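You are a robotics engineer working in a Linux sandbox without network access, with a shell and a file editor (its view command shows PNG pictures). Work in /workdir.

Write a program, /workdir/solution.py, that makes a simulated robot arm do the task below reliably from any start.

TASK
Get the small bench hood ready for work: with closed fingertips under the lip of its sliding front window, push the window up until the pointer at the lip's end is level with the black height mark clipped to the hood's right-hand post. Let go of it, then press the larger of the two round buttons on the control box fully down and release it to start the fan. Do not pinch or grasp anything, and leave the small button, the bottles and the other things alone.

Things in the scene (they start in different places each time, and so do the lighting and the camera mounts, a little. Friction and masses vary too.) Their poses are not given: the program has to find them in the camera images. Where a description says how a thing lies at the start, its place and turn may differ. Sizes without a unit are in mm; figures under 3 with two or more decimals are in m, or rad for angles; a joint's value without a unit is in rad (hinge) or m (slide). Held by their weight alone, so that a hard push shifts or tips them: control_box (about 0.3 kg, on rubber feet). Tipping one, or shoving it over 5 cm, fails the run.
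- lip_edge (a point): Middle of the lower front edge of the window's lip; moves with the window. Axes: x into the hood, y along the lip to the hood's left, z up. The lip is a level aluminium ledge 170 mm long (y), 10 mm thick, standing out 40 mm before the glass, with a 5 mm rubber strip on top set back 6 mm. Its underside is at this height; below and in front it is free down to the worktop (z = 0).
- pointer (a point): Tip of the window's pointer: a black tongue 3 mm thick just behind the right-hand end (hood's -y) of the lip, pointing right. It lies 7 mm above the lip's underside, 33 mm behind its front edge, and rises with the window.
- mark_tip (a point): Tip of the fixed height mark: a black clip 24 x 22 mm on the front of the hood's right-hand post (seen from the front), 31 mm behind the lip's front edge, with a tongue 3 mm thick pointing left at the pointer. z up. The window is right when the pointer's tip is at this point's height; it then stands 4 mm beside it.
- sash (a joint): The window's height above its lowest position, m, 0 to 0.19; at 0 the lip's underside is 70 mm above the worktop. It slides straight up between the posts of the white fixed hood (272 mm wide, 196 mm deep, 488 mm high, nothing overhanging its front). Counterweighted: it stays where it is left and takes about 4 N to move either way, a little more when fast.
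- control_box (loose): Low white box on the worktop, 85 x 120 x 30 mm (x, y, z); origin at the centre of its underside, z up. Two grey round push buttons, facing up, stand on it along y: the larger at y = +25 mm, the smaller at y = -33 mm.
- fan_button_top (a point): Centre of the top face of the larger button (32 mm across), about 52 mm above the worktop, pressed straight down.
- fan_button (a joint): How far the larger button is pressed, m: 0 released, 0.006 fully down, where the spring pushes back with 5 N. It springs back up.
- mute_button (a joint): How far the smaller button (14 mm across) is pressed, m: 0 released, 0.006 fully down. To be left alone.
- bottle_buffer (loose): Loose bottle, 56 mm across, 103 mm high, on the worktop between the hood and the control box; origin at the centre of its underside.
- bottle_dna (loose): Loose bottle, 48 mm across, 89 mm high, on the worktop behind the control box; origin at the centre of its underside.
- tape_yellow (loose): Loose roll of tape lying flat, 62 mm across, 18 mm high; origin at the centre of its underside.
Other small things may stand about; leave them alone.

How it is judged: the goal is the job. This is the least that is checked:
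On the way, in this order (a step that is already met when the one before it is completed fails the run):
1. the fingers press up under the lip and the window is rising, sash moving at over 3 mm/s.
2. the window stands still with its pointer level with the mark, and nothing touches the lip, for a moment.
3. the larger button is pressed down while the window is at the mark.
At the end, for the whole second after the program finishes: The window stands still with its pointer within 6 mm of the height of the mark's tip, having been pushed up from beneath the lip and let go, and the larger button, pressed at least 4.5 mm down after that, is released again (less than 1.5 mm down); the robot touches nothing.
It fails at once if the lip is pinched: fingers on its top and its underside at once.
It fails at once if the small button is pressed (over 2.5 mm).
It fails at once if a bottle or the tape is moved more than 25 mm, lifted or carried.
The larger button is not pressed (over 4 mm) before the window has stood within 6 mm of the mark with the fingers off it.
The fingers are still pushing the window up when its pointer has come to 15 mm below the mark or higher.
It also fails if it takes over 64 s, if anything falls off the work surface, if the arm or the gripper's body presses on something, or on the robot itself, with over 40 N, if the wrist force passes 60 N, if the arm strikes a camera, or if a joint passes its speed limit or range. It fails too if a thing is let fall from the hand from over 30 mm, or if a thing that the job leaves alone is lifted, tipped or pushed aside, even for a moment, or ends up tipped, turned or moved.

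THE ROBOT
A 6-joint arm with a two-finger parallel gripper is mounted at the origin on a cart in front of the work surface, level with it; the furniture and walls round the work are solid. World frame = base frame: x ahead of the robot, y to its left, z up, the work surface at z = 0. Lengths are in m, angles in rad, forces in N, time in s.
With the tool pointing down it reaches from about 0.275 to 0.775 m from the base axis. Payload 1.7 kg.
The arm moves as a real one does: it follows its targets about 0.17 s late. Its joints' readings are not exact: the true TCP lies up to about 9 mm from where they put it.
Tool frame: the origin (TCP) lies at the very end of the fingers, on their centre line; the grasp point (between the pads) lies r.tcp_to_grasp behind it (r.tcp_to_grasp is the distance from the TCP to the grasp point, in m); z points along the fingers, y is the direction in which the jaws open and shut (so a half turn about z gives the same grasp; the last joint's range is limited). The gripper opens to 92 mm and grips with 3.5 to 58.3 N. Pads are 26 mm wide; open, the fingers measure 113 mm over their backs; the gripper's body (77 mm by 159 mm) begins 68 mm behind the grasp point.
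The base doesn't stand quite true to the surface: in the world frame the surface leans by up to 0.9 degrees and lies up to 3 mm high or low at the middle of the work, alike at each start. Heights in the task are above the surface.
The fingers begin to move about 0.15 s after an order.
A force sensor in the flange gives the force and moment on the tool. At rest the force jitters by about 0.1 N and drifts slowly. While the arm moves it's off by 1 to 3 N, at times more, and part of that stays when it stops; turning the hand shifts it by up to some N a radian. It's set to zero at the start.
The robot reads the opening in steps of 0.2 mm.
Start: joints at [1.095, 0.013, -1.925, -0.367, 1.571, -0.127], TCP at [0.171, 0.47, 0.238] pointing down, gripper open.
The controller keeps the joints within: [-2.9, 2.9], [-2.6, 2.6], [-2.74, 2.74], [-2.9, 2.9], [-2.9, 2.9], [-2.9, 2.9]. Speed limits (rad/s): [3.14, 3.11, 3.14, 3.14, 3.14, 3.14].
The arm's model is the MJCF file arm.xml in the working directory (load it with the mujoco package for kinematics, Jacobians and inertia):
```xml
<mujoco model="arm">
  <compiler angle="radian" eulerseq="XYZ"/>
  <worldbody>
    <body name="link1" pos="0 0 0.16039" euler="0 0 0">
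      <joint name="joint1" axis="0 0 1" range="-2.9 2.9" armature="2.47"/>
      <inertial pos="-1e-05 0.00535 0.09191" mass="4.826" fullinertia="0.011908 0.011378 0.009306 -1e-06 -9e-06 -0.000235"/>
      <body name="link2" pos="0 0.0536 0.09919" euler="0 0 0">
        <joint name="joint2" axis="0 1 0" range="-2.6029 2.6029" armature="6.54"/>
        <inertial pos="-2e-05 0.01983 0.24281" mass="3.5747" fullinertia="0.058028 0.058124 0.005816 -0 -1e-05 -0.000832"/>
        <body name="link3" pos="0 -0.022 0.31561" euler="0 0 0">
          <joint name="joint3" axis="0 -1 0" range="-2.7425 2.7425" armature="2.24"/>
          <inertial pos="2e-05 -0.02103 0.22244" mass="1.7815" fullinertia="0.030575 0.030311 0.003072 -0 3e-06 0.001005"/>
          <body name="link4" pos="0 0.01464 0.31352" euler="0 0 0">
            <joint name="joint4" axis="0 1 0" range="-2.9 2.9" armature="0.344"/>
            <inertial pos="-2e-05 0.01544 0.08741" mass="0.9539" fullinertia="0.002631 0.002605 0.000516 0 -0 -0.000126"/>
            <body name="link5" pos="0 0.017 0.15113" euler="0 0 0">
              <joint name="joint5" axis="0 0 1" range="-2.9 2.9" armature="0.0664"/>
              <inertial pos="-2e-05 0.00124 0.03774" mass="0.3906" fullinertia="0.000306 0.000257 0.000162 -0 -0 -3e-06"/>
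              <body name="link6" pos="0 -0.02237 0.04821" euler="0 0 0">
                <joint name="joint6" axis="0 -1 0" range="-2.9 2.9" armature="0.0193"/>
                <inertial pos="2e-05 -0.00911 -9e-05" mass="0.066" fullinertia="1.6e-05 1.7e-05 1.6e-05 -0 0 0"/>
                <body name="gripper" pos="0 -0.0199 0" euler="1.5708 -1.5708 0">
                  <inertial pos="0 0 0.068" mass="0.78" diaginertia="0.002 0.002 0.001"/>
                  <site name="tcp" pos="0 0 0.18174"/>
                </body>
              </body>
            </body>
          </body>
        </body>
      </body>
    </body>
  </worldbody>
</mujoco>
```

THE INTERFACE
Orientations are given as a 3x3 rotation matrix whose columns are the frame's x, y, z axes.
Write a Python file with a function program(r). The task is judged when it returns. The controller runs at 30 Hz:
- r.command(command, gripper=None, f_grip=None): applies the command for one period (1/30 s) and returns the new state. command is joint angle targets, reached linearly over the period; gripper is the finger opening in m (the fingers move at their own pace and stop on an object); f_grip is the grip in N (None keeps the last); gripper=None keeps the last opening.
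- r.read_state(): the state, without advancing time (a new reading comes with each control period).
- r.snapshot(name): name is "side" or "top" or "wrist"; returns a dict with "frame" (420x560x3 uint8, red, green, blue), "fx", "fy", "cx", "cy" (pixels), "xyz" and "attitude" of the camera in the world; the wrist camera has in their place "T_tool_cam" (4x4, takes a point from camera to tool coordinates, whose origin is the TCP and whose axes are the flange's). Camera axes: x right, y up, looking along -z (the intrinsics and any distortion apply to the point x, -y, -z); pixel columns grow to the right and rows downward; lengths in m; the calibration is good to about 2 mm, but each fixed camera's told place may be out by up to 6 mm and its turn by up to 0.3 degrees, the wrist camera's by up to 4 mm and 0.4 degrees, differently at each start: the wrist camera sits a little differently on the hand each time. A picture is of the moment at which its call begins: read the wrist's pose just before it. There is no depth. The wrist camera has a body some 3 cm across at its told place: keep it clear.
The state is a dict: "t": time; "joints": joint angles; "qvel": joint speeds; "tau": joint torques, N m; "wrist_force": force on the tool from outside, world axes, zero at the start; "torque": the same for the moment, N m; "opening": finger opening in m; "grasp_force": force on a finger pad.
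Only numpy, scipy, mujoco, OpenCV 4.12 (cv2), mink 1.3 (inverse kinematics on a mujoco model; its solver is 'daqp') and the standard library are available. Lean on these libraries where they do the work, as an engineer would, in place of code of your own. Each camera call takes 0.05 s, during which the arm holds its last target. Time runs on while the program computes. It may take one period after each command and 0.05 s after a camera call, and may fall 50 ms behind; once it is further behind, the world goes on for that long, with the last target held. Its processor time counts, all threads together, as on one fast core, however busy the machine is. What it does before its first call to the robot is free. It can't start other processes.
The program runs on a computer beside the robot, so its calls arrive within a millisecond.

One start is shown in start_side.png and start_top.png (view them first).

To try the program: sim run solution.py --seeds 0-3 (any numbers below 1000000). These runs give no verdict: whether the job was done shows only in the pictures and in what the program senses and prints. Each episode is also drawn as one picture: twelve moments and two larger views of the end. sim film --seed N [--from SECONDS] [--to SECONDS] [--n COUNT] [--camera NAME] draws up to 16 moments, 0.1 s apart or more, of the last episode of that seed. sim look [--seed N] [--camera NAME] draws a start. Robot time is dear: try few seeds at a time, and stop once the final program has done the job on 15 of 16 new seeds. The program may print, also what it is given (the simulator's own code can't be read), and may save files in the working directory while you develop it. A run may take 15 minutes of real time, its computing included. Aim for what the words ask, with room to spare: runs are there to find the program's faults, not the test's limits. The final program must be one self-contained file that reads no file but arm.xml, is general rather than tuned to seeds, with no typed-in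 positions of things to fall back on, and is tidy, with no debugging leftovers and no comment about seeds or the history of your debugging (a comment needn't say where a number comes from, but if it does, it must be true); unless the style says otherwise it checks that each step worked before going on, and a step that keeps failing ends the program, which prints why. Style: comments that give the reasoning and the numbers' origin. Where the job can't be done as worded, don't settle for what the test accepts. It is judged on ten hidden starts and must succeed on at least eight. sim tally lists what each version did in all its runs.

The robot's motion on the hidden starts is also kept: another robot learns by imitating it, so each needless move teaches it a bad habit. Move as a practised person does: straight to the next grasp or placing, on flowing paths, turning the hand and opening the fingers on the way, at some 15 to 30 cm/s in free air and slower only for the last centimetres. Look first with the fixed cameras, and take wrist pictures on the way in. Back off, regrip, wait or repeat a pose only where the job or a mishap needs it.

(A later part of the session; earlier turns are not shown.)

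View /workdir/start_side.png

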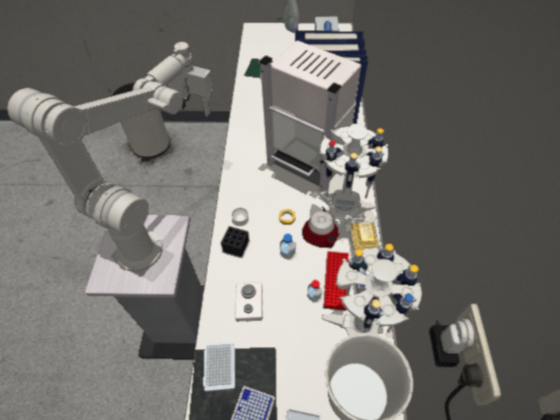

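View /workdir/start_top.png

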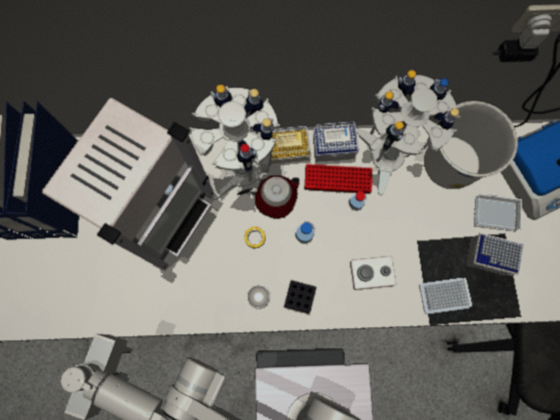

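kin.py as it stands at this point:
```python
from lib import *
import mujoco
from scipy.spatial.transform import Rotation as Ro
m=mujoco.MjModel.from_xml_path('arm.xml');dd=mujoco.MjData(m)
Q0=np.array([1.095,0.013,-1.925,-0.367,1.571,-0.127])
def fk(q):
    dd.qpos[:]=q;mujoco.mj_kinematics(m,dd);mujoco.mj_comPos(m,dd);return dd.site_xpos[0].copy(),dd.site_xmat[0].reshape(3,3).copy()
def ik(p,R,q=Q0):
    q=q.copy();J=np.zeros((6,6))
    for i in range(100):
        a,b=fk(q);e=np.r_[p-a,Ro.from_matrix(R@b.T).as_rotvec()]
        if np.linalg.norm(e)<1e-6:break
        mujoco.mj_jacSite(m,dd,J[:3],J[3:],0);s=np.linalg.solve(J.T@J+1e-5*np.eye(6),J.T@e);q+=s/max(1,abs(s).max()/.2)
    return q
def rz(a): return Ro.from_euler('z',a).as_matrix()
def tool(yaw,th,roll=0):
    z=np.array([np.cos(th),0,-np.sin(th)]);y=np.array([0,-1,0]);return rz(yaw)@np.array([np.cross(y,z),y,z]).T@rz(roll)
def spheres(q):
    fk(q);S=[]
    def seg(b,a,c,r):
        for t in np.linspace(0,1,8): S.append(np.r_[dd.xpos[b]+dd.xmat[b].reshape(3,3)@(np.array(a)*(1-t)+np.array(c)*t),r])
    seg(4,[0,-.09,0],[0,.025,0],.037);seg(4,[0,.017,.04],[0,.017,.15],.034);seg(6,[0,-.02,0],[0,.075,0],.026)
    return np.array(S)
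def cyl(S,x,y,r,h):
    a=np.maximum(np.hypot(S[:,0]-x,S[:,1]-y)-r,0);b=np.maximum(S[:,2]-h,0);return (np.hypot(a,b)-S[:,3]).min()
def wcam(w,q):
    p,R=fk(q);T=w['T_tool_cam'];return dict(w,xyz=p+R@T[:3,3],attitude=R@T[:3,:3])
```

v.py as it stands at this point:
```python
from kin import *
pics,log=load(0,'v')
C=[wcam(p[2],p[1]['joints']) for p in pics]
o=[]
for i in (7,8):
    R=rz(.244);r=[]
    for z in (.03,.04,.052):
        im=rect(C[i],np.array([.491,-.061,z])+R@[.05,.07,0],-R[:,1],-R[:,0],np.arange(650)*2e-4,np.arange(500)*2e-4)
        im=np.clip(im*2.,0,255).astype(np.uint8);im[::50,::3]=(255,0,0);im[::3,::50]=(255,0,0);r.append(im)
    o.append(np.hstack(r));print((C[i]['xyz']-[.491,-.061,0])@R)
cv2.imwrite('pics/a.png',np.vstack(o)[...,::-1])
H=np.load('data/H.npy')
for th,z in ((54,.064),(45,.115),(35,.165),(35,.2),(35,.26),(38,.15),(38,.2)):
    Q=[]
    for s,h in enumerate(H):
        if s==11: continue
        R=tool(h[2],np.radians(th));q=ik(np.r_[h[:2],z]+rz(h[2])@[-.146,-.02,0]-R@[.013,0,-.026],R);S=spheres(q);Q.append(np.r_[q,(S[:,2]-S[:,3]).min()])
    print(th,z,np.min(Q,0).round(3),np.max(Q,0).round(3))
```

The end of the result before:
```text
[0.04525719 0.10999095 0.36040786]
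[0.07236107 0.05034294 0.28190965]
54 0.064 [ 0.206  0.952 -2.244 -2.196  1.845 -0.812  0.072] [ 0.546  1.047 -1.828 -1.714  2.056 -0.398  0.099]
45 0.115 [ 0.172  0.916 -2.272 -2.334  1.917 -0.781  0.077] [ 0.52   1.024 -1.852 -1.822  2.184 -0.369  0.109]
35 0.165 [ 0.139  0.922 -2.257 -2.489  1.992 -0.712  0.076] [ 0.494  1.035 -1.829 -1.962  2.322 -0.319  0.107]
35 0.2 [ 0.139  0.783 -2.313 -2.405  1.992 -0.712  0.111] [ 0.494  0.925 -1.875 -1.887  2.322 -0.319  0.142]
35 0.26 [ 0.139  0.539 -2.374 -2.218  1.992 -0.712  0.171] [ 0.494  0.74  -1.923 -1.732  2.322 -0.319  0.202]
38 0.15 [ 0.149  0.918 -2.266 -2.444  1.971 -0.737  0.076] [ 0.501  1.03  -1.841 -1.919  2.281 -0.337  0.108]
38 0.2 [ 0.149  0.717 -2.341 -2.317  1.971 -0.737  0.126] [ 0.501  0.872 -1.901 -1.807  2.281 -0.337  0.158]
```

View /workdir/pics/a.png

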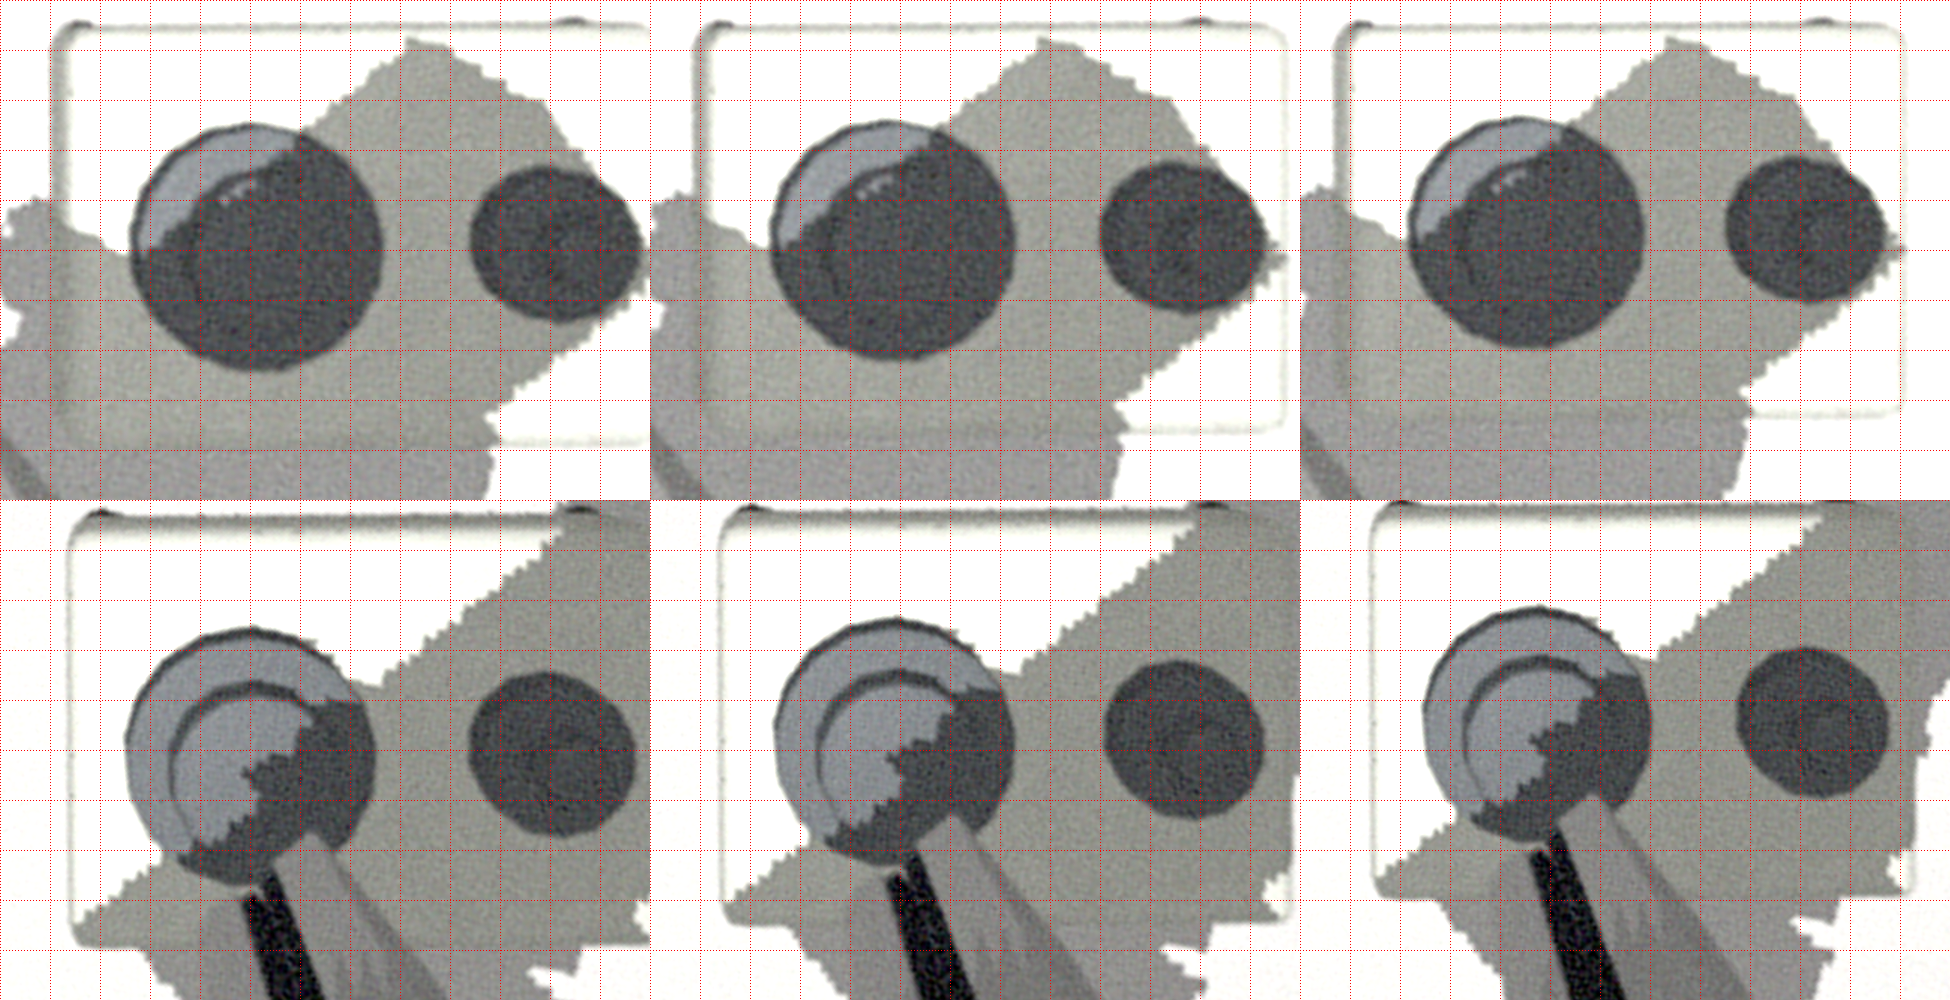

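```bash
cd /workdir; cat > solution.py <<'E'
"""Push the bench hood's window up to its height mark, then start the fan.

The fixed cameras give the rough layout (to a centimetre or two). Wrist pictures
taken on the way in correct each target, and measure the pointer against the mark
within one picture, so that the errors of the arm and the camera mount cancel.

Units are m, rad, N and s. A thing's place is (x, y, z, yaw); the hand's pose is
(x, y, z, yaw, slope) of the TCP, the slope being the fingers' angle below level.
Sizes are "given" by the task or "measured" in pictures from the robot's cameras.
"""
import itertools

import cv2
import mink
import mujoco
import numpy as np
from scipy.interpolate import BSpline, make_interp_spline
from scipy.ndimage import map_coordinates
from scipy.optimize import least_squares
from scipy.spatial.distance import cdist
from scipy.spatial.transform import Rotation

cv2.setNumThreads(1)  # All threads' time is counted, so more of them gain nothing.

X, Y, Z = np.eye(3)
PERIOD = 1 / 30
PICTURE_TIME = 0.05
TRIES = 3


def block(xs, ys, zs):
    return np.array(list(itertools.product(xs, ys, zs)))


def cylinder(y, radius, zs):
    turn = np.linspace(0, 2 * np.pi, 24, endpoint=False)
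    return np.array([(radius * np.cos(a), y + radius * np.sin(a), z) for a in turn for z in zs])


# Shapes to look for: lists of convex parts that are darker than their surroundings.
# Six vents in the hood's roof, and where their middle lies (all measured).
VENTS = [block((-0.05, 0.05), (y - 0.004, y + 0.004), (0,)) for y in 0.025 * (np.arange(6) - 2.5)]
ROOF_HEIGHT = 0.466
VENTS_BEHIND_LIP = 0.146
# From the lip's lower front edge. Heights and set-backs are given, extents in y and
# the pointer's depth are measured.
STRIP = [block((0.006, 0.040), (-0.081, 0.081), (0.010, 0.015))]
POINTER = [block((0.031, 0.035), (-0.106, -0.090), (0.0055, 0.0085))]
POINTER_ABOVE_LIP = 0.007
LIP_LOWEST, LIP_HIGHEST = 0.070, 0.260
# The mark's clip (measured): x and y as above, z from its tongue, which is at
# mid-height. The tongue itself shows by only a few pixels.
CLIP = [block((0.030, 0.036), (-0.138, -0.114), (-0.010, 0.010))]
# The collars round both buttons, from the top of the control box (sizes measured).
BOX_HEIGHT = 0.030
COLLARS = [cylinder(0.025, 0.024, (0, 0.010)), cylinder(-0.033, 0.015, (0, 0.010))]
FAN_BUTTON = np.array([0, 0.025, 0.052 - BOX_HEIGHT])
BUTTON_TRAVEL = 0.006
BOTTLE_HEIGHT = 0.103
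CLUTTER_HEIGHT = 0.055  # Tallest other thing seen in front of the hood: a tube rack.

# The lip's edge rests on the fingers' upper side (half of the 26 mm pad width), far
# enough from their ends to leave the tips 1 to 2 cm under the lip. Tool frame.
BEARING_POINT = np.array([0.013, 0, -0.026])
ALONG_LIP = -0.020  # Right of the middle, which brings the mark into the wrist picture.
ENTRY_GAP = 0.010  # Fingers to lip on the way in: the camera mount may be 4 mm out.
# Flatter fingers push more squarely upwards, but drop joint 4 towards the bench by
# about 5 mm a degree (from arm.xml). So they go in as flat as there is room for and
# flatten as the window rises, which keeps joint 4 at about the same height.
FLATTEST, STEEPEST = np.radians([35, 68])
RISE_PER_RADIAN = 0.005 / np.radians(1)
WRIST_RADIUS = 0.037  # Joint 4's housing and link 4 (measured 34 mm).
WRIST_CLEARANCE = 0.020

TRAVEL_SPEED, RAISE_SPEED, CLOSE_SPEED, PRESS_SPEED = 0.27, 0.11, 0.045, 0.012
ACCELERATION = 0.6
LEVEL_AIM, LEVEL_LIMIT = 0.0015, 0.0045  # Pointer to mark; the task allows 6 mm.
# Force limits lie well above the sensor's error in motion (3 N and more).
BUMP_FORCE = 15
JAM_FORCE = 25  # The window takes 4 N, more through the sloping fingers' wedge.
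BOTTOMED_FORCE = 8  # The spring gives 5 N at most; more means the button's stop.


class Mishap(Exception):
    """A step did not work."""


def about_z(angle):
    return Rotation.from_rotvec(angle * Z).as_matrix()


def to_world(place, points):
    return place[:3] + np.asarray(points) @ about_z(place[3]).T


def shifted(place, offset):
    """A place or pose moved by an offset along its own heading, its left and up."""
    return np.r_[to_world(place, offset), place[3:]]


def span(reach, step):
    return np.arange(-reach, reach + step / 2, step)


# ------------------------------------------------------------------ seeing

class View:
    """A picture together with the camera's pose in the world."""

    def __init__(self, shot, position, axes):
        self.position, self.axes = position, axes
        self.focal = np.array([shot["fx"], -shot["fy"]])
        self.centre = np.array([shot["cx"], shot["cy"]])
        self.colour = shot["frame"]
        grey = cv2.cvtColor(self.colour, cv2.COLOR_RGB2GRAY).astype(np.float32)
        # The offset keeps noise in black areas from looking like contrast.
        self.grey = cv2.GaussianBlur(grey, (0, 0), 0.7) + 10

    def project(self, points):
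        p = (points - self.position) @ self.axes
        return self.centre - self.focal * p[..., :2] / p[..., 2:]

    def brightness(self, pixels):
        """NaN outside the picture."""
        return map_coordinates(self.grey, [pixels[..., 1], pixels[..., 0]], order=1, cval=np.nan)

    def resample(self, image, points):
        pixels = self.project(points).astype(np.float32)
        return cv2.remap(image, pixels, None, cv2.INTER_LINEAR, borderMode=cv2.BORDER_REPLICATE)

    def outline(self, shape, place, spacing):
        """Points along a shape's silhouette (own frame) and outward normals (picture)."""
        points, normals = [], []
        for part in shape:
            pixels = self.project(to_world(place, part))
            hull = cv2.convexHull(pixels.astype(np.float32)).ravel()
            for i, j in zip(hull, np.roll(hull, -1)):
                du, dv = pixels[j] - pixels[i]
                length = np.hypot(du, dv)
                # Capped, so that long sides cannot outvote the short ones.
                count = int(np.clip(length / spacing, 1, 12))
                points.extend(np.linspace(part[i], part[j], 2 * count + 1)[1::2])
                normals.extend([(dv / length, -du / length)] * count)
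        return np.array(points), np.array(normals)

    def search(self, shape, place, offsets, straddle):
        """The offset place at which the outline best parts dark from light.

        Brightness is compared `straddle` pixels inside and outside, as a ratio, which
        is the same in light and shade, and capped, so that no one edge can dominate.
        """
        points, normals = self.outline(shape, place, 2 * straddle)
        pixels = self.project(to_world(place, offsets[:, None] + points))
        ratio = self.brightness(pixels + straddle * normals) / self.brightness(pixels - straddle * normals)
        score = np.nansum(np.tanh(np.log(ratio)), axis=1)
        return shifted(place, offsets[score.argmax()])

    def fit(self, shape, place, free, reaches=(5, 2.5)):
        """Fit the outline to the dark-to-light edges within `reaches` pixels of it.

        `free` names what may change, of "xyza" (own axes and yaw). Returns the place
        and the share of the outline that lies within a pixel of a clear edge.
        """
        basis = np.eye(4)[["xyza".index(name) for name in free]]
        for reach in reaches:
            points, normals = self.outline(shape, place, 3)
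            across = normals[:, None]
            lines = self.project(to_world(place, points))[:, None] + span(reach, 0.25)[:, None] * across
            outer, inner = self.brightness(lines + across), self.brightness(lines - across)
            steepest = np.arange(len(points)), np.nan_to_num(outer - inner).argmax(axis=1)
            clear = outer[steepest] > 1.2 * inner[steepest]
            if clear.sum() < 2 * len(free):
                return place, 0.0

            def changed(amounts):
                change = amounts @ basis
                return np.r_[to_world(place, change[:3]), place[3] + change[3]]

            def misses(amounts):
                pixels = self.project(to_world(changed(amounts), points))
                return ((pixels - lines[steepest]) * normals).sum(axis=1)[clear]

            best = least_squares(misses, np.zeros(len(free)), loss="soft_l1", f_scale=reach / 6,
                                 x_scale=0.01, ftol=1e-3, max_nfev=10)
            place = changed(best.x)
        return place, np.sum(np.abs(best.fun) < 1) / len(points)


CELL = 0.004  # Of the bench map: half a vent's width.


def bench_map(height):
    """A level grid of world points over everything in reach ahead of the robot."""
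    x, y = np.meshgrid(np.arange(0.2, 0.85, CELL), span(0.75, CELL))
    return np.dstack([x, y, np.full_like(x, height)])


def scan_bench(views, shape, height, yaws, name):
    """Place of a shape at a known height, by template matching in both fixed views."""
    grid = bench_map(height)
    maps = [np.log(view.resample(view.grey, grid)) for view in views]
    half = int(np.linalg.norm(np.vstack(shape)[:, :2], axis=1).max() / CELL)
    size, zoom = 2 * half + 1, 8
    best_score, best_place = -1, None
    for yaw in yaws:
        drawing = np.ones((size * zoom, size * zoom), np.float32)
        for part in shape:
            corners = ((part @ about_z(yaw).T)[:, :2] / CELL + size / 2) * zoom
            cv2.fillConvexPoly(drawing, cv2.convexHull(corners.astype(np.int32)), 0)
        template = cv2.resize(drawing, (size, size), interpolation=cv2.INTER_AREA)
        first, second = (cv2.matchTemplate(m, template, cv2.TM_CCOEFF_NORMED) for m in maps)
        # The two cameras were measured to disagree by up to 24 mm: six cells each way.
        both = (first + cv2.dilate(second, np.ones((13, 13)))) / 2
        _, score, _, (column, row) = cv2.minMaxLoc(both)
        if score > best_score:
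            best_score, best_place = score, np.r_[grid[row + half, column + half], yaw]
    if best_score < 0.4:
        raise Mishap(f"the fixed cameras do not show the {name}")
    return best_place


def find_hood(top, side):
    """Rough place of the lip, and rough distance from the pointer up to the mark."""
    roof = scan_bench((top, side), VENTS, ROOF_HEIGHT, np.radians(np.arange(0, 180, 5)), "hood")
    if about_z(roof[3])[:2, 0] @ roof[:2] < 0:  # The vents look the same half a turn round.
        roof[3] -= np.pi
    roof, _ = top.fit(VENTS, roof, "xya", reaches=(3, 2))

    # Heights are read against a feature in the same picture, so that the camera's own
    # error drops out. The side camera sees height best.
    roof_seen = side.search(VENTS, roof, block(span(0.033, 0.003), span(0.033, 0.003), (0,)), 1.2)
    lip = np.r_[to_world(roof_seen, -VENTS_BEHIND_LIP * X)[:2], LIP_LOWEST, roof[3]]
    travel = np.arange(0, LIP_HIGHEST - LIP_LOWEST, 0.002)
    lip = side.search(STRIP, lip, block((0,), span(0.009, 0.003), travel), 1.5)
    lip[:2] = to_world(roof, -VENTS_BEHIND_LIP * X)[:2]
    lip = top.search(STRIP, lip, block(span(0.014, 0.002), span(0.014, 0.002), (0,)), 1.5)

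    # A pipette stand can hide the mark from the side, so it is read from the top.
    above = block((0,), (0,), np.arange(0.025, LIP_HIGHEST + 0.02 - lip[2], 0.002))
    halfway = above.mean(axis=0)
    mark = top.search(CLIP, shifted(lip, halfway), above - halfway, 1.5)
    return lip, mark[2] - lip[2] - POINTER_ABOVE_LIP


def find_box(top, side):
    box = scan_bench((top, side), COLLARS, BOX_HEIGHT, np.radians(np.arange(0, 360, 12)), "buttons")
    return top.fit(COLLARS, box, "xya", reaches=(3, 2))[0]


def find_bottles(top):
    """Points that may be a bottle's top: both bottles are blue, the bench is not."""
    grid = bench_map(BOTTLE_HEIGHT)
    colour = top.resample(top.colour, grid).astype(float)
    return grid[colour[..., 2] > 1.3 * colour[..., 0] + 10]


def see_lip(view, guess):
    """The lip from the wrist camera; the strip's known length gives its distance."""
    around = span(0.028, 0.004)
    lip = view.search(STRIP, guess, block(around, around, span(0.015, 0.015)), 5)
    lip, support = view.fit(STRIP, lip, "xyza", reaches=(7, 4, 2.5))
    if support < 0.75:
        raise Mishap("the wrist camera does not show the lip clearly")
    return lip


def see_gap(view, guess):
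    """The lip, and how far the mark is above the pointer (None if out of sight)."""
    # From close up an end of the strip is out of the picture, so x stays as known.
    lip = view.search(STRIP, guess, block((0,), span(0.006, 0.003), span(0.021, 0.003)), 5)
    lip, _ = view.fit(STRIP, lip, "yza")
    lip, support = view.fit(POINTER, lip, "z", reaches=(3,))
    if support < 0.4:
        raise Mishap("the window is not where the fingers should have pushed it")
    above = block((0,), span(0.002, 0.002), np.arange(-0.02, 0.09, 0.002))
    mark, support = view.fit(CLIP, view.search(CLIP, lip, above, 4), "yz")
    return lip, (mark[2] - lip[2] - POINTER_ABOVE_LIP if support > 0.45 else None)


def see_box(view, guess):
    around = span(0.027, 0.003)
    box = view.search(COLLARS, guess, block(around, around, (0,)), 4)
    box, support = view.fit(COLLARS, box, "xyza")
    if support < 0.5:
        raise Mishap("the wrist camera does not show the buttons clearly")
    return box


# ------------------------------------------------------------------ moving

def hand_axes(yaw, slope):
    """Fingers heading along `yaw`, jaws side by side, the wrist camera on top."""
    along = np.array([np.cos(slope), 0, -np.sin(slope)])
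    return about_z(yaw) @ np.column_stack([np.cross(-Y, along), -Y, along])


class Arm:
    def __init__(self, r):
        self.config = mink.Configuration(mujoco.MjModel.from_xml_path("arm.xml"))
        self.task = mink.FrameTask("tcp", "site", position_cost=1.0, orientation_cost=0.3, lm_damping=0.1)
        self.r = r
        self.state = r.read_state()
        self.joints = self.state["joints"]  # As last commanded, like the pose.
        position, axes = self.tcp()
        self.pose = np.r_[position, np.arctan2(axes[1, 0], axes[0, 0]), np.pi / 2]
        self.time_owed = 0.0

    def tcp(self):
        self.config.update(self.state["joints"])
        site = self.config.data.site("tcp")
        return site.xpos.copy(), site.xmat.reshape(3, 3).copy()

    def look(self, camera):
        position, axes = self.tcp()
        shot = self.r.snapshot(camera)
        if camera != "wrist":
            return View(shot, shot["xyz"], shot["attitude"])
        self.time_owed = PICTURE_TIME
        mount = shot["T_tool_cam"]
        return View(shot, position + axes @ mount[:3, 3], axes @ mount[:3, :3])

    def solve(self, pose):
        """Joint angles for a pose, on the branch that the arm is on."""
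        self.config.update(self.joints)
        turn = mink.SO3.from_matrix(hand_axes(*pose[3:]))
        self.task.set_target(mink.SE3.from_rotation_and_translation(turn, pose[:3]))
        for _ in range(40):
            if np.linalg.norm(self.task.compute_error(self.config)) < 2e-5:
                return self.config.q
            self.config.integrate_inplace(mink.solve_ik(self.config, [self.task], 1.0, "daqp", 1e-8), 1.0)
        raise Mishap("a pose is out of the arm's reach")

    def wrist_room(self, pose, bottles):
        """Distance from the low-hanging link 4 to the clutter and the bottles."""
        self.solve(pose)
        link = self.config.data.body("link4")
        # Centre lines of joint 4's housing and of the link's tube (measured).
        lines = np.vstack([np.linspace((0, -0.095, 0), (0, 0.025, 0), 7),
                           np.linspace((0, 0.017, 0), (0, 0.017, 0.2), 10)])
        points = link.xpos + lines @ link.xmat.reshape(3, 3).T
        nearest = cdist(points, bottles).min(initial=points[:, 2].min() - CLUTTER_HEIGHT)
        return nearest - WRIST_RADIUS

    def tick(self):
        """Path time for the next step; making up for a picture keeps the speed even."""
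        extra = min(self.time_owed, PICTURE_TIME / 2)
        self.time_owed -= extra
        return PERIOD + extra

    def step(self, pose):
        """One control period; the fingers stay shut throughout the job."""
        self.joints, self.pose = self.solve(pose), pose
        self.state = self.r.command(self.joints, gripper=0.0, f_grip=20)

    def hold(self, seconds):
        for _ in range(round(seconds / PERIOD)):
            self.step(self.pose)

    @property
    def force(self):
        return self.state["wrist_force"]

    def glide(self, guides, end_speed=0.0, looks=()):
        """One smooth curve that leans towards the guide poses and ends on the last.

        `looks` are (distance left, function) pairs, in order. There the function gets
        a wrist picture, and may return a better end pose, which is eased in.
        """
        guides = np.array([self.pose, *guides])
        degree = min(3, len(guides) - 1)
        knots = np.r_[[0] * degree, np.linspace(0, 1, len(guides) - degree + 1), [1] * degree]
        poses = BSpline(knots, guides, degree)(np.linspace(0, 1, 200))
        # A turn counts as the way that the wrist, 0.2 m behind the TCP, goes with it.
        steps = np.linalg.norm(np.diff(poses, axis=0) * [1, 1, 1, 0.2, 0.2], axis=1) + 1e-9
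        gone = np.r_[0, np.cumsum(steps)]
        left = gone[-1] - gone
        # Braking at half the rate lets the lagging arm close up before the target.
        speed = np.sqrt(np.minimum(2 * ACCELERATION * gone, end_speed ** 2 + ACCELERATION * left))
        speed = np.minimum(speed, TRAVEL_SPEED)
        times = np.r_[0, np.cumsum(2 * steps / (speed[1:] + speed[:-1]))]
        pose_at = make_interp_spline(times, poses, k=1)

        looks, unloaded = list(looks), self.force
        t, corrected_at, correction = 0.0, 0.0, np.zeros(5)
        while t < times[-1]:
            if looks and np.interp(t, times, left) <= looks[0][0]:
                end = looks.pop(0)[1](self.look("wrist"))
                if end is not None:
                    corrected_at, correction = t, end - poses[-1]
            t = min(t + self.tick(), times[-1])
            # Done in the first 60 % of the time left, so the last stretch runs true.
            share = min(1, (t - corrected_at) / (0.6 * (times[-1] - corrected_at)))
            self.step(pose_at(t) + correction * share ** 2 * (3 - 2 * share))
            if np.linalg.norm(self.force) > np.linalg.norm(unloaded) + BUMP_FORCE:
                raise Mishap("the hand bumped into something")


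def with_retries(name, attempt, back_off):
    for tries_left in reversed(range(TRIES)):
        try:
            return attempt()
        except Mishap as mishap:
            if not tries_left:
                raise Mishap(f"{name} failed {TRIES} times: {mishap}") from None
            print(f"{name}: {mishap}; trying again")
            back_off()


# ------------------------------------------------------------------ the job

class Window:
    def __init__(self, arm, lip, rough_gap, bottles):
        self.arm, self.lip = arm, lip
        self.rough_gap = rough_gap
        self.gap = None
        for self.entry_slope in np.arange(FLATTEST, STEEPEST, np.radians(2)):
            if arm.wrist_room(self.under_lip(self.entry_slope), bottles) >= WRIST_CLEARANCE:
                break
        else:
            raise Mishap("there is no room for the wrist in front of the hood")

    def bearing(self, height, slope):
        """The pose that carries the lip's edge at this height."""
        edge = np.r_[to_world(self.lip, ALONG_LIP * Y)[:2], height]
        return np.r_[edge - hand_axes(self.lip[3], slope) @ BEARING_POINT, self.lip[3], slope]

    def under_lip(self, slope, back=0.0):
        """Fingertips under the lip but clear of it, or `back` along the way in.

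        That way is 10 degrees flatter than the fingers, so they close in on the lip's
        edge only gradually.
        """
        way = slope - np.radians(10)
        offset = -ENTRY_GAP * hand_axes(0, slope)[:, 0] - back * hand_axes(0, way)[:, 2]
        return shifted(self.bearing(self.lip[2], slope), offset)

    def reach_under(self):
        arm, slope = self.arm, self.entry_slope
        guides = [self.under_lip(slope, back) for back in (0.14, 0.05, 0)]
        _, aside, _ = (arm.pose[:3] - self.lip[:3]) @ about_z(self.lip[3])
        if abs(aside) > 0.1:
            # From beside the hood, swing round its post (136 mm from the middle) with
            # room for the gripper's body and the camera, which stick out 80 to 90 mm.
            round_post = to_world(self.lip, (-0.13, np.copysign(0.24, aside), 0))
            guides.insert(0, np.r_[round_post[:2], (0.7 * arm.pose + 0.3 * guides[0])[2:]])

        def aim(view):
            self.lip = see_lip(view, self.lip)
            return self.under_lip(slope)

        arm.glide(guides, looks=[(0.11, aim)])

    def measure(self):
        """Height to which the bearing point must go, and whether the mark was seen."""
        position, axes = self.arm.tcp()
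        height = (position + axes @ BEARING_POINT)[2]
        lip, self.gap = see_gap(self.arm.look("wrist"), np.r_[self.lip[:2], height, self.lip[3]])
        self.lip[2] = lip[2]
        # A mark within 45 mm of the pointer is in the picture, so that much is safe.
        return height + (0.045 if self.gap is None else self.gap)

    def push_up(self):
        """One stroke up to the mark, corrected by pictures as the mark draws near."""
        arm, start = self.arm, self.lip[2]
        entry, unloaded = arm.pose, arm.force

        def pose_for(height):
            if height < start:  # Closing the entry gap.
                return entry + (self.bearing(start, entry[4]) - entry) * (1 + (height - start) / ENTRY_GAP)
            return self.bearing(height, max(FLATTEST, entry[4] - (height - start) / RISE_PER_RADIAN))

        height, speed, goal = start - ENTRY_GAP, 0.0, start + self.rough_gap
        # Distances before the goal at which to look. The first covers the error of the
        # rough gap and the braking; the rest are made standing, to check and to top up.
        looks = [0.040, 0.006] + [0.0] * TRIES
        while looks:
            dt = arm.tick()
            limit = CLOSE_SPEED if height < start + 0.004 else RAISE_SPEED
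            speed = min(limit, speed + ACCELERATION * dt, np.sqrt(ACCELERATION * max(goal - height, 0)))
            height += min(speed * dt, max(goal - height, 0))
            arm.step(pose_for(height))
            if np.linalg.norm(arm.force - unloaded) > JAM_FORCE:
                raise Mishap("the window does not give way")
            if goal - height > looks[0] + 1e-6:
                continue
            standing = looks[0] == 0
            if standing:
                arm.hold(0.3)  # The arm runs 0.17 s late.
            goal = self.measure()
            if self.gap is None:
                if height > LIP_HIGHEST - 0.02:
                    raise Mishap("the mark is nowhere on the post")
            elif standing and self.gap < LEVEL_AIM:
                return
            else:
                looks.pop(0)
        raise Mishap("the pointer stays below the mark")

    def raise_to_mark(self):
        def attempt():
            self.reach_under()
            self.push_up()

        def back_off():
            self.rough_gap = 0.05 if self.gap is None else self.gap
            self.arm.glide([shifted(self.arm.pose, -0.06 * X), self.under_lip(self.entry_slope, 0.14)])

        with_retries("raising the window", attempt, back_off)

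    def way_out(self):
        """Guide poses that drop the fingers off the lip and draw them out from under it."""
        return [self.under_lip(self.arm.pose[4], back) for back in (0.005, 0.07)]

    def check(self, view):
        """The fan may start only if the window has stayed at the mark once let go."""
        _, self.gap = see_gap(view, self.lip)


class Fan:
    def __init__(self, arm, box):
        self.arm, self.box = arm, box

    def above(self, height):
        """Fingers straight down over the button; the body then clears the bottles."""
        return np.r_[to_world(self.box, FAN_BUTTON) + height * Z, self.arm.pose[3], np.pi / 2]

    def aim(self, view):
        self.box = see_box(view, self.box)
        return self.above(0.006)

    def reach(self, guides=(), looks=()):
        descent = [self.above(height) for height in (0.2, 0.09, 0.006)]
        self.arm.glide([*guides, *descent], PRESS_SPEED, [*looks, (0.13, self.aim)])

    def press(self):
        arm = self.arm
        unloaded, lowest = arm.force[2], self.above(-BUTTON_TRAVEL - 0.012)[2]
        while arm.force[2] - unloaded < BOTTOMED_FORCE:
            if arm.pose[2] < lowest:
                raise Mishap("the fingers do not feel the button's stop")
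            arm.step(shifted(arm.pose, -PRESS_SPEED * PERIOD * Z))


def program(r):
    arm = Arm(r)
    try:
        top, side = arm.look("top"), arm.look("side")
        window = Window(arm, *find_hood(top, side), find_bottles(top))
        fan = Fan(arm, find_box(top, side))
        window.raise_to_mark()
        fan.reach(window.way_out())
        fan.press()
        arm.glide([fan.above(0.03)])
    except Mishap as mishap:
        print(f"Stopped: {mishap}.")
E
cat > off.py <<'E'
import solution as S,time,sys
from kin import *
o=[]
for s in range(16):
    d=load(s);t=time.process_time();top,side=[S.View(d[n],d[n]['xyz'],d[n]['attitude']) for n in('top','side')]
    lip,g=S.find_hood(top,side);t1=time.process_time();b=S.find_box(top,side);t2=time.process_time()
    class R:
        def read_state(s):return d['state']
    a=S.Arm(R());t3=time.process_time();w=S.Window(a,lip,g,S.find_bottles(top))
    print(s,lip.round(3),round(g,3),round(lip[2]+g+.007,3),b.round(3),np.degrees(w.entry_slope).round(),np.round([t1-t,t2-t1,time.process_time()-t3],2))
    r=[]
    for v in(top,side):
        c=v.project(S.to_world(lip,[.02,-.03,.04])).astype(int)-[45,45];im=cv2.resize(v.colour[c[1]:c[1]+90,c[0]:c[0]+90],None,fx=2.7,fy=2.7,interpolation=cv2.INTER_CUBIC)
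        for p in [*S.STRIP[0][1::2],[.033,-.126,g+.007]]: cv2.circle(im,tuple(((v.project(S.to_world(lip,p))-c+.5)*2.7).astype(int)),2,(255,0,0),-1)
        r.append(im)
    o.append(np.vstack(r))
cv2.imwrite('pics/a.png',np.vstack([np.hstack(o[:8]),np.hstack(o[8:])])[...,::-1])
pics,log=load(0,'v');C=[wcam(p[2],p[1]['joints']) for p in pics];V=[S.View(c,c['xyz'],c['attitude']) for c in C]
rng=np.random.default_rng(0)
for i,f,g in [(i,S.see_lip,[.508,.305,.076,.936]) for i in(1,2,3)]+[(i,S.see_gap,[.5083,.3047,.076,.936]) for i in(3,4,5,6)]+[(i,S.see_box,[.491,-.061,.03,.244]) for i in (7,8)]:
  for k in range(3):
    t=time.process_time()
    try:x=f(V[i],g+rng.uniform(-1,1,4)*([.015,.015,.012,.03] if f!=S.see_gap else [0,0,.01,0]))
    except S.Mishap as e:x=e
    print(i,x,round(time.process_time()-t,3))
E
python3 off.py
```

View /workdir/pics/a.png

```text
Traceback (most recent call last):
  File "/workdir/off.py", line 6, in <module>
    lip,g=S.find_hood(top,side);t1=time.process_time();b=S.find_box(top,side);t2=time.process_time()
          ~~~~~~~~~~~^^^^^^^^^^
  File "/workdir/solution.py", line 227, in find_hood
    roof, _ = top.fit(VENTS, roof, "xya", reaches=(3, 2))
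              ~~~~~~~^^^^^^^^^^^^^^^^^^^^^^^^^^^^^^^^^^^^
  File "/workdir/solution.py", line 166, in fit
    points, normals = self.outline(shape, place, 3)
                      ~~~~~~~~~~~~^^^^^^^^^^^^^^^^^
  File "/workdir/solution.py", line 138, in outline
    du, dv = pixels[j] - pixels[i]
             ~~~~~~^^^
IndexError: only integers, slices (`:`), ellipsis (`...`), numpy.newaxis (`None`) and integer or boolean arrays are valid indices
```

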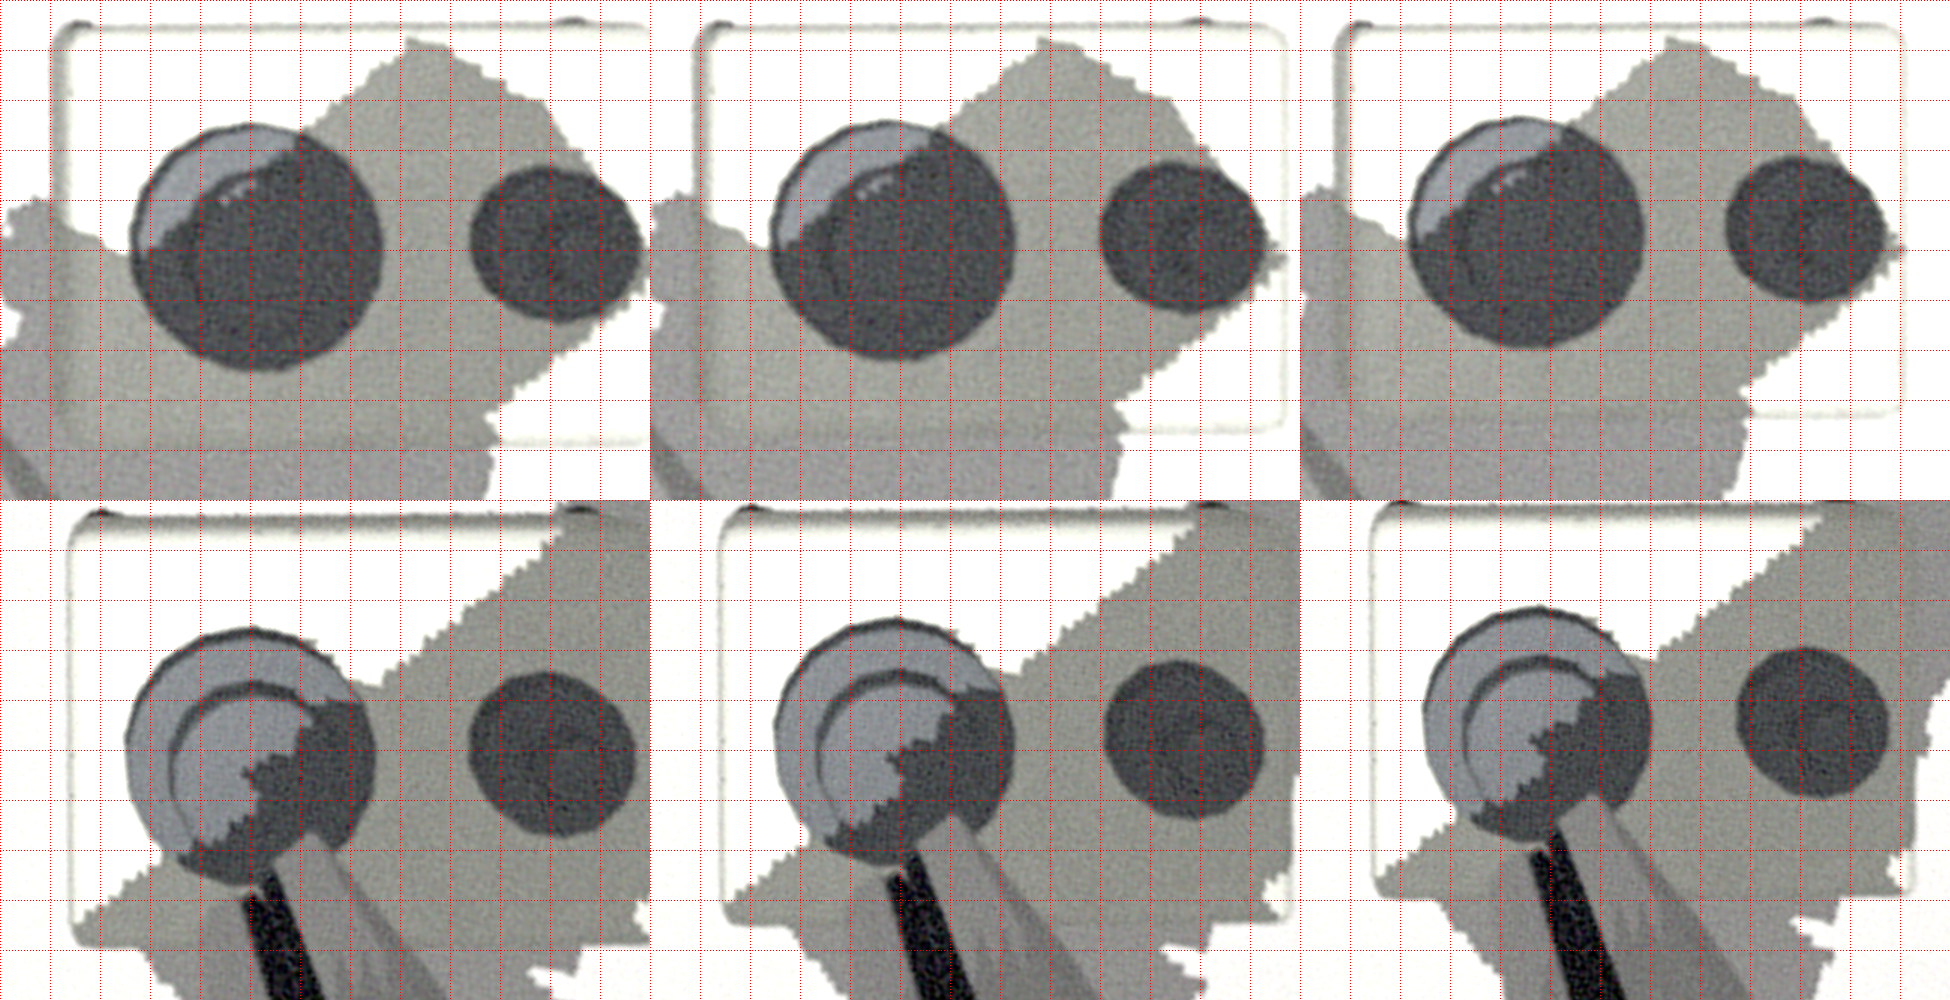

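```bash
cd /workdir; sed -i 's/cv2.convexHull(pixels.astype(np.float32))/cv2.convexHull(pixels.astype(np.float32), returnPoints=False)/' solution.py; export OPENBLAS_NUM_THREADS=1; python3 off.py
```

View /workdir/pics/a.png

```text
0 [0.505 0.303 0.084 0.92 ] 0.13 0.221 [ 0.492 -0.061  0.03   0.256] 51.0 [0.08 0.05 0.01]
1 [0.46  0.413 0.106 1.157] 0.128 0.241 [ 0.454 -0.104  0.03   6.107] 47.0 [0.07 0.05 0.01]
2 [0.485 0.351 0.106 0.946] 0.074 0.187 [ 0.525 -0.048  0.03  -0.098] 47.0 [0.07 0.05 0.01]
3 [0.46  0.281 0.104 1.066] 0.098 0.209 [ 0.512 -0.194  0.03   6.164] 45.0 [0.07 0.05 0.01]
4 [0.515 0.316 0.116 0.936] 0.11 0.233 [ 0.488 -0.056  0.03   0.162] 45.0 [0.07 0.05 0.01]
5 [0.456 0.285 0.096 0.989] 0.094 0.197 [ 0.468 -0.158  0.03   5.847] 47.0 [0.07 0.05 0.01]
6 [0.507 0.298 0.094 1.016] 0.124 0.225 [ 0.519 -0.218  0.03   6.113] 47.0 [0.07 0.05 0.01]
7 [0.41  0.346 0.078 0.981] 0.088 0.173 [ 0.446 -0.027  0.03   0.565] 53.0 [0.07 0.05 0.01]
8 [0.399 0.438 0.084 1.116] 0.118 0.209 [ 0.451 -0.096  0.03   0.326] 53.0 [0.07 0.05 0.01]
9 [0.545 0.291 0.098 1.112] 0.134 0.239 [ 0.538 -0.23   0.03   0.191] 45.0 [0.07 0.05 0.01]
10 [0.524 0.299 0.11  0.954] 0.106 0.223 [ 0.492 -0.041  0.03   0.579] 55.0 [0.07 0.05 0.01]
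11 [0.392 0.412 0.076 0.928] 0.09 0.173 [ 0.362 -0.23   0.03   6.025] 55.0 [0.07 0.05 0.01]
12 [0.535 0.352 0.108 0.961] 0.108 0.223 [ 0.429 -0.174  0.03   5.927] 47.0 [0.07 0.05 0.01]
13 [0.452 0.405 0.106 0.985] 0.106 0.219 [ 0.517 -0.222  0.03   0.082] 49.0 [0.07 0.05 0.01]
14 [0.535 0.3   0.118 1.139] 0.106 0.231 [ 0.522 -0.212  0.03   6.122] 39.0 [0.07 0.05 0.01]
15 [0.432 0.28  0.082 0.933] 0.144 0.233 [ 0.43  -0.2    0.03   0.287] 51.0 [0.07 0.05 0.01]
1 [0.50918953 0.30546998 0.07655787 0.93393772] 0.009
1 [0.50915959 0.30545006 0.07660688 0.93370289] 0.008
1 [0.50917989 0.30545466 0.07654386 0.93374649] 0.009
2 [0.50836284 0.30506115 0.07539829 0.93698917] 0.009
2 [0.50836215 0.3050593  0.07539034 0.93714474] 0.008
2 [0.50836569 0.30506385 0.07539758 0.93732993] 0.008
3 [0.50781469 0.3041704  0.07653617 0.93526466] 0.009
3 [0.50746824 0.30619729 0.07417763 0.93461233] 0.01
3 [0.50781853 0.30417292 0.07654268 0.93507295] 0.009
3 (array([0.50815684, 0.30480543, 0.07599199, 0.93628343]), None) 0.009
3 (array([0.50815567, 0.30480632, 0.07598627, 0.9363317 ]), None) 0.01
3 (array([0.50812397, 0.30482985, 0.07605502, 0.93588152]), None) 0.01
4 (array([0.50830552, 0.30469593, 0.07540673, 0.9384429 ]), None) 0.009
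4 (array([0.50829501, 0.30470361, 0.07541242, 0.93827918]), None) 0.009
4 (array([0.50830555, 0.30469582, 0.07545005, 0.93812975]), None) 0.009
5 (array([0.50814522, 0.30481397, 0.07469378, 0.93915553]), None) 0.008
5 (array([0.5081481 , 0.30481193, 0.07469894, 0.93916829]), None) 0.008
5 (array([0.50814438, 0.3048147 , 0.07468682, 0.93903712]), None) 0.008
6 (array([0.50843595, 0.30459978, 0.07678962, 0.93234884]), None) 0.01
6 (array([0.50843051, 0.30460379, 0.07679404, 0.93230088]), None) 0.009
6 (array([0.50842387, 0.3046089 , 0.07679203, 0.93185412]), None) 0.01
7 [ 0.49389101 -0.06430565  0.03238074  0.24705334] 0.01
7 [ 0.49388788 -0.06422163  0.03271516  0.24667502] 0.009
7 [ 0.49382835 -0.06437506  0.0322531   0.24677352] 0.009
8 [ 0.49351971 -0.06427099  0.03283463  0.24847612] 0.012
8 [ 0.49349708 -0.06429493  0.03276244  0.24793469] 0.01
8 [ 0.49350961 -0.06430534  0.03280737  0.24803905] 0.009
```

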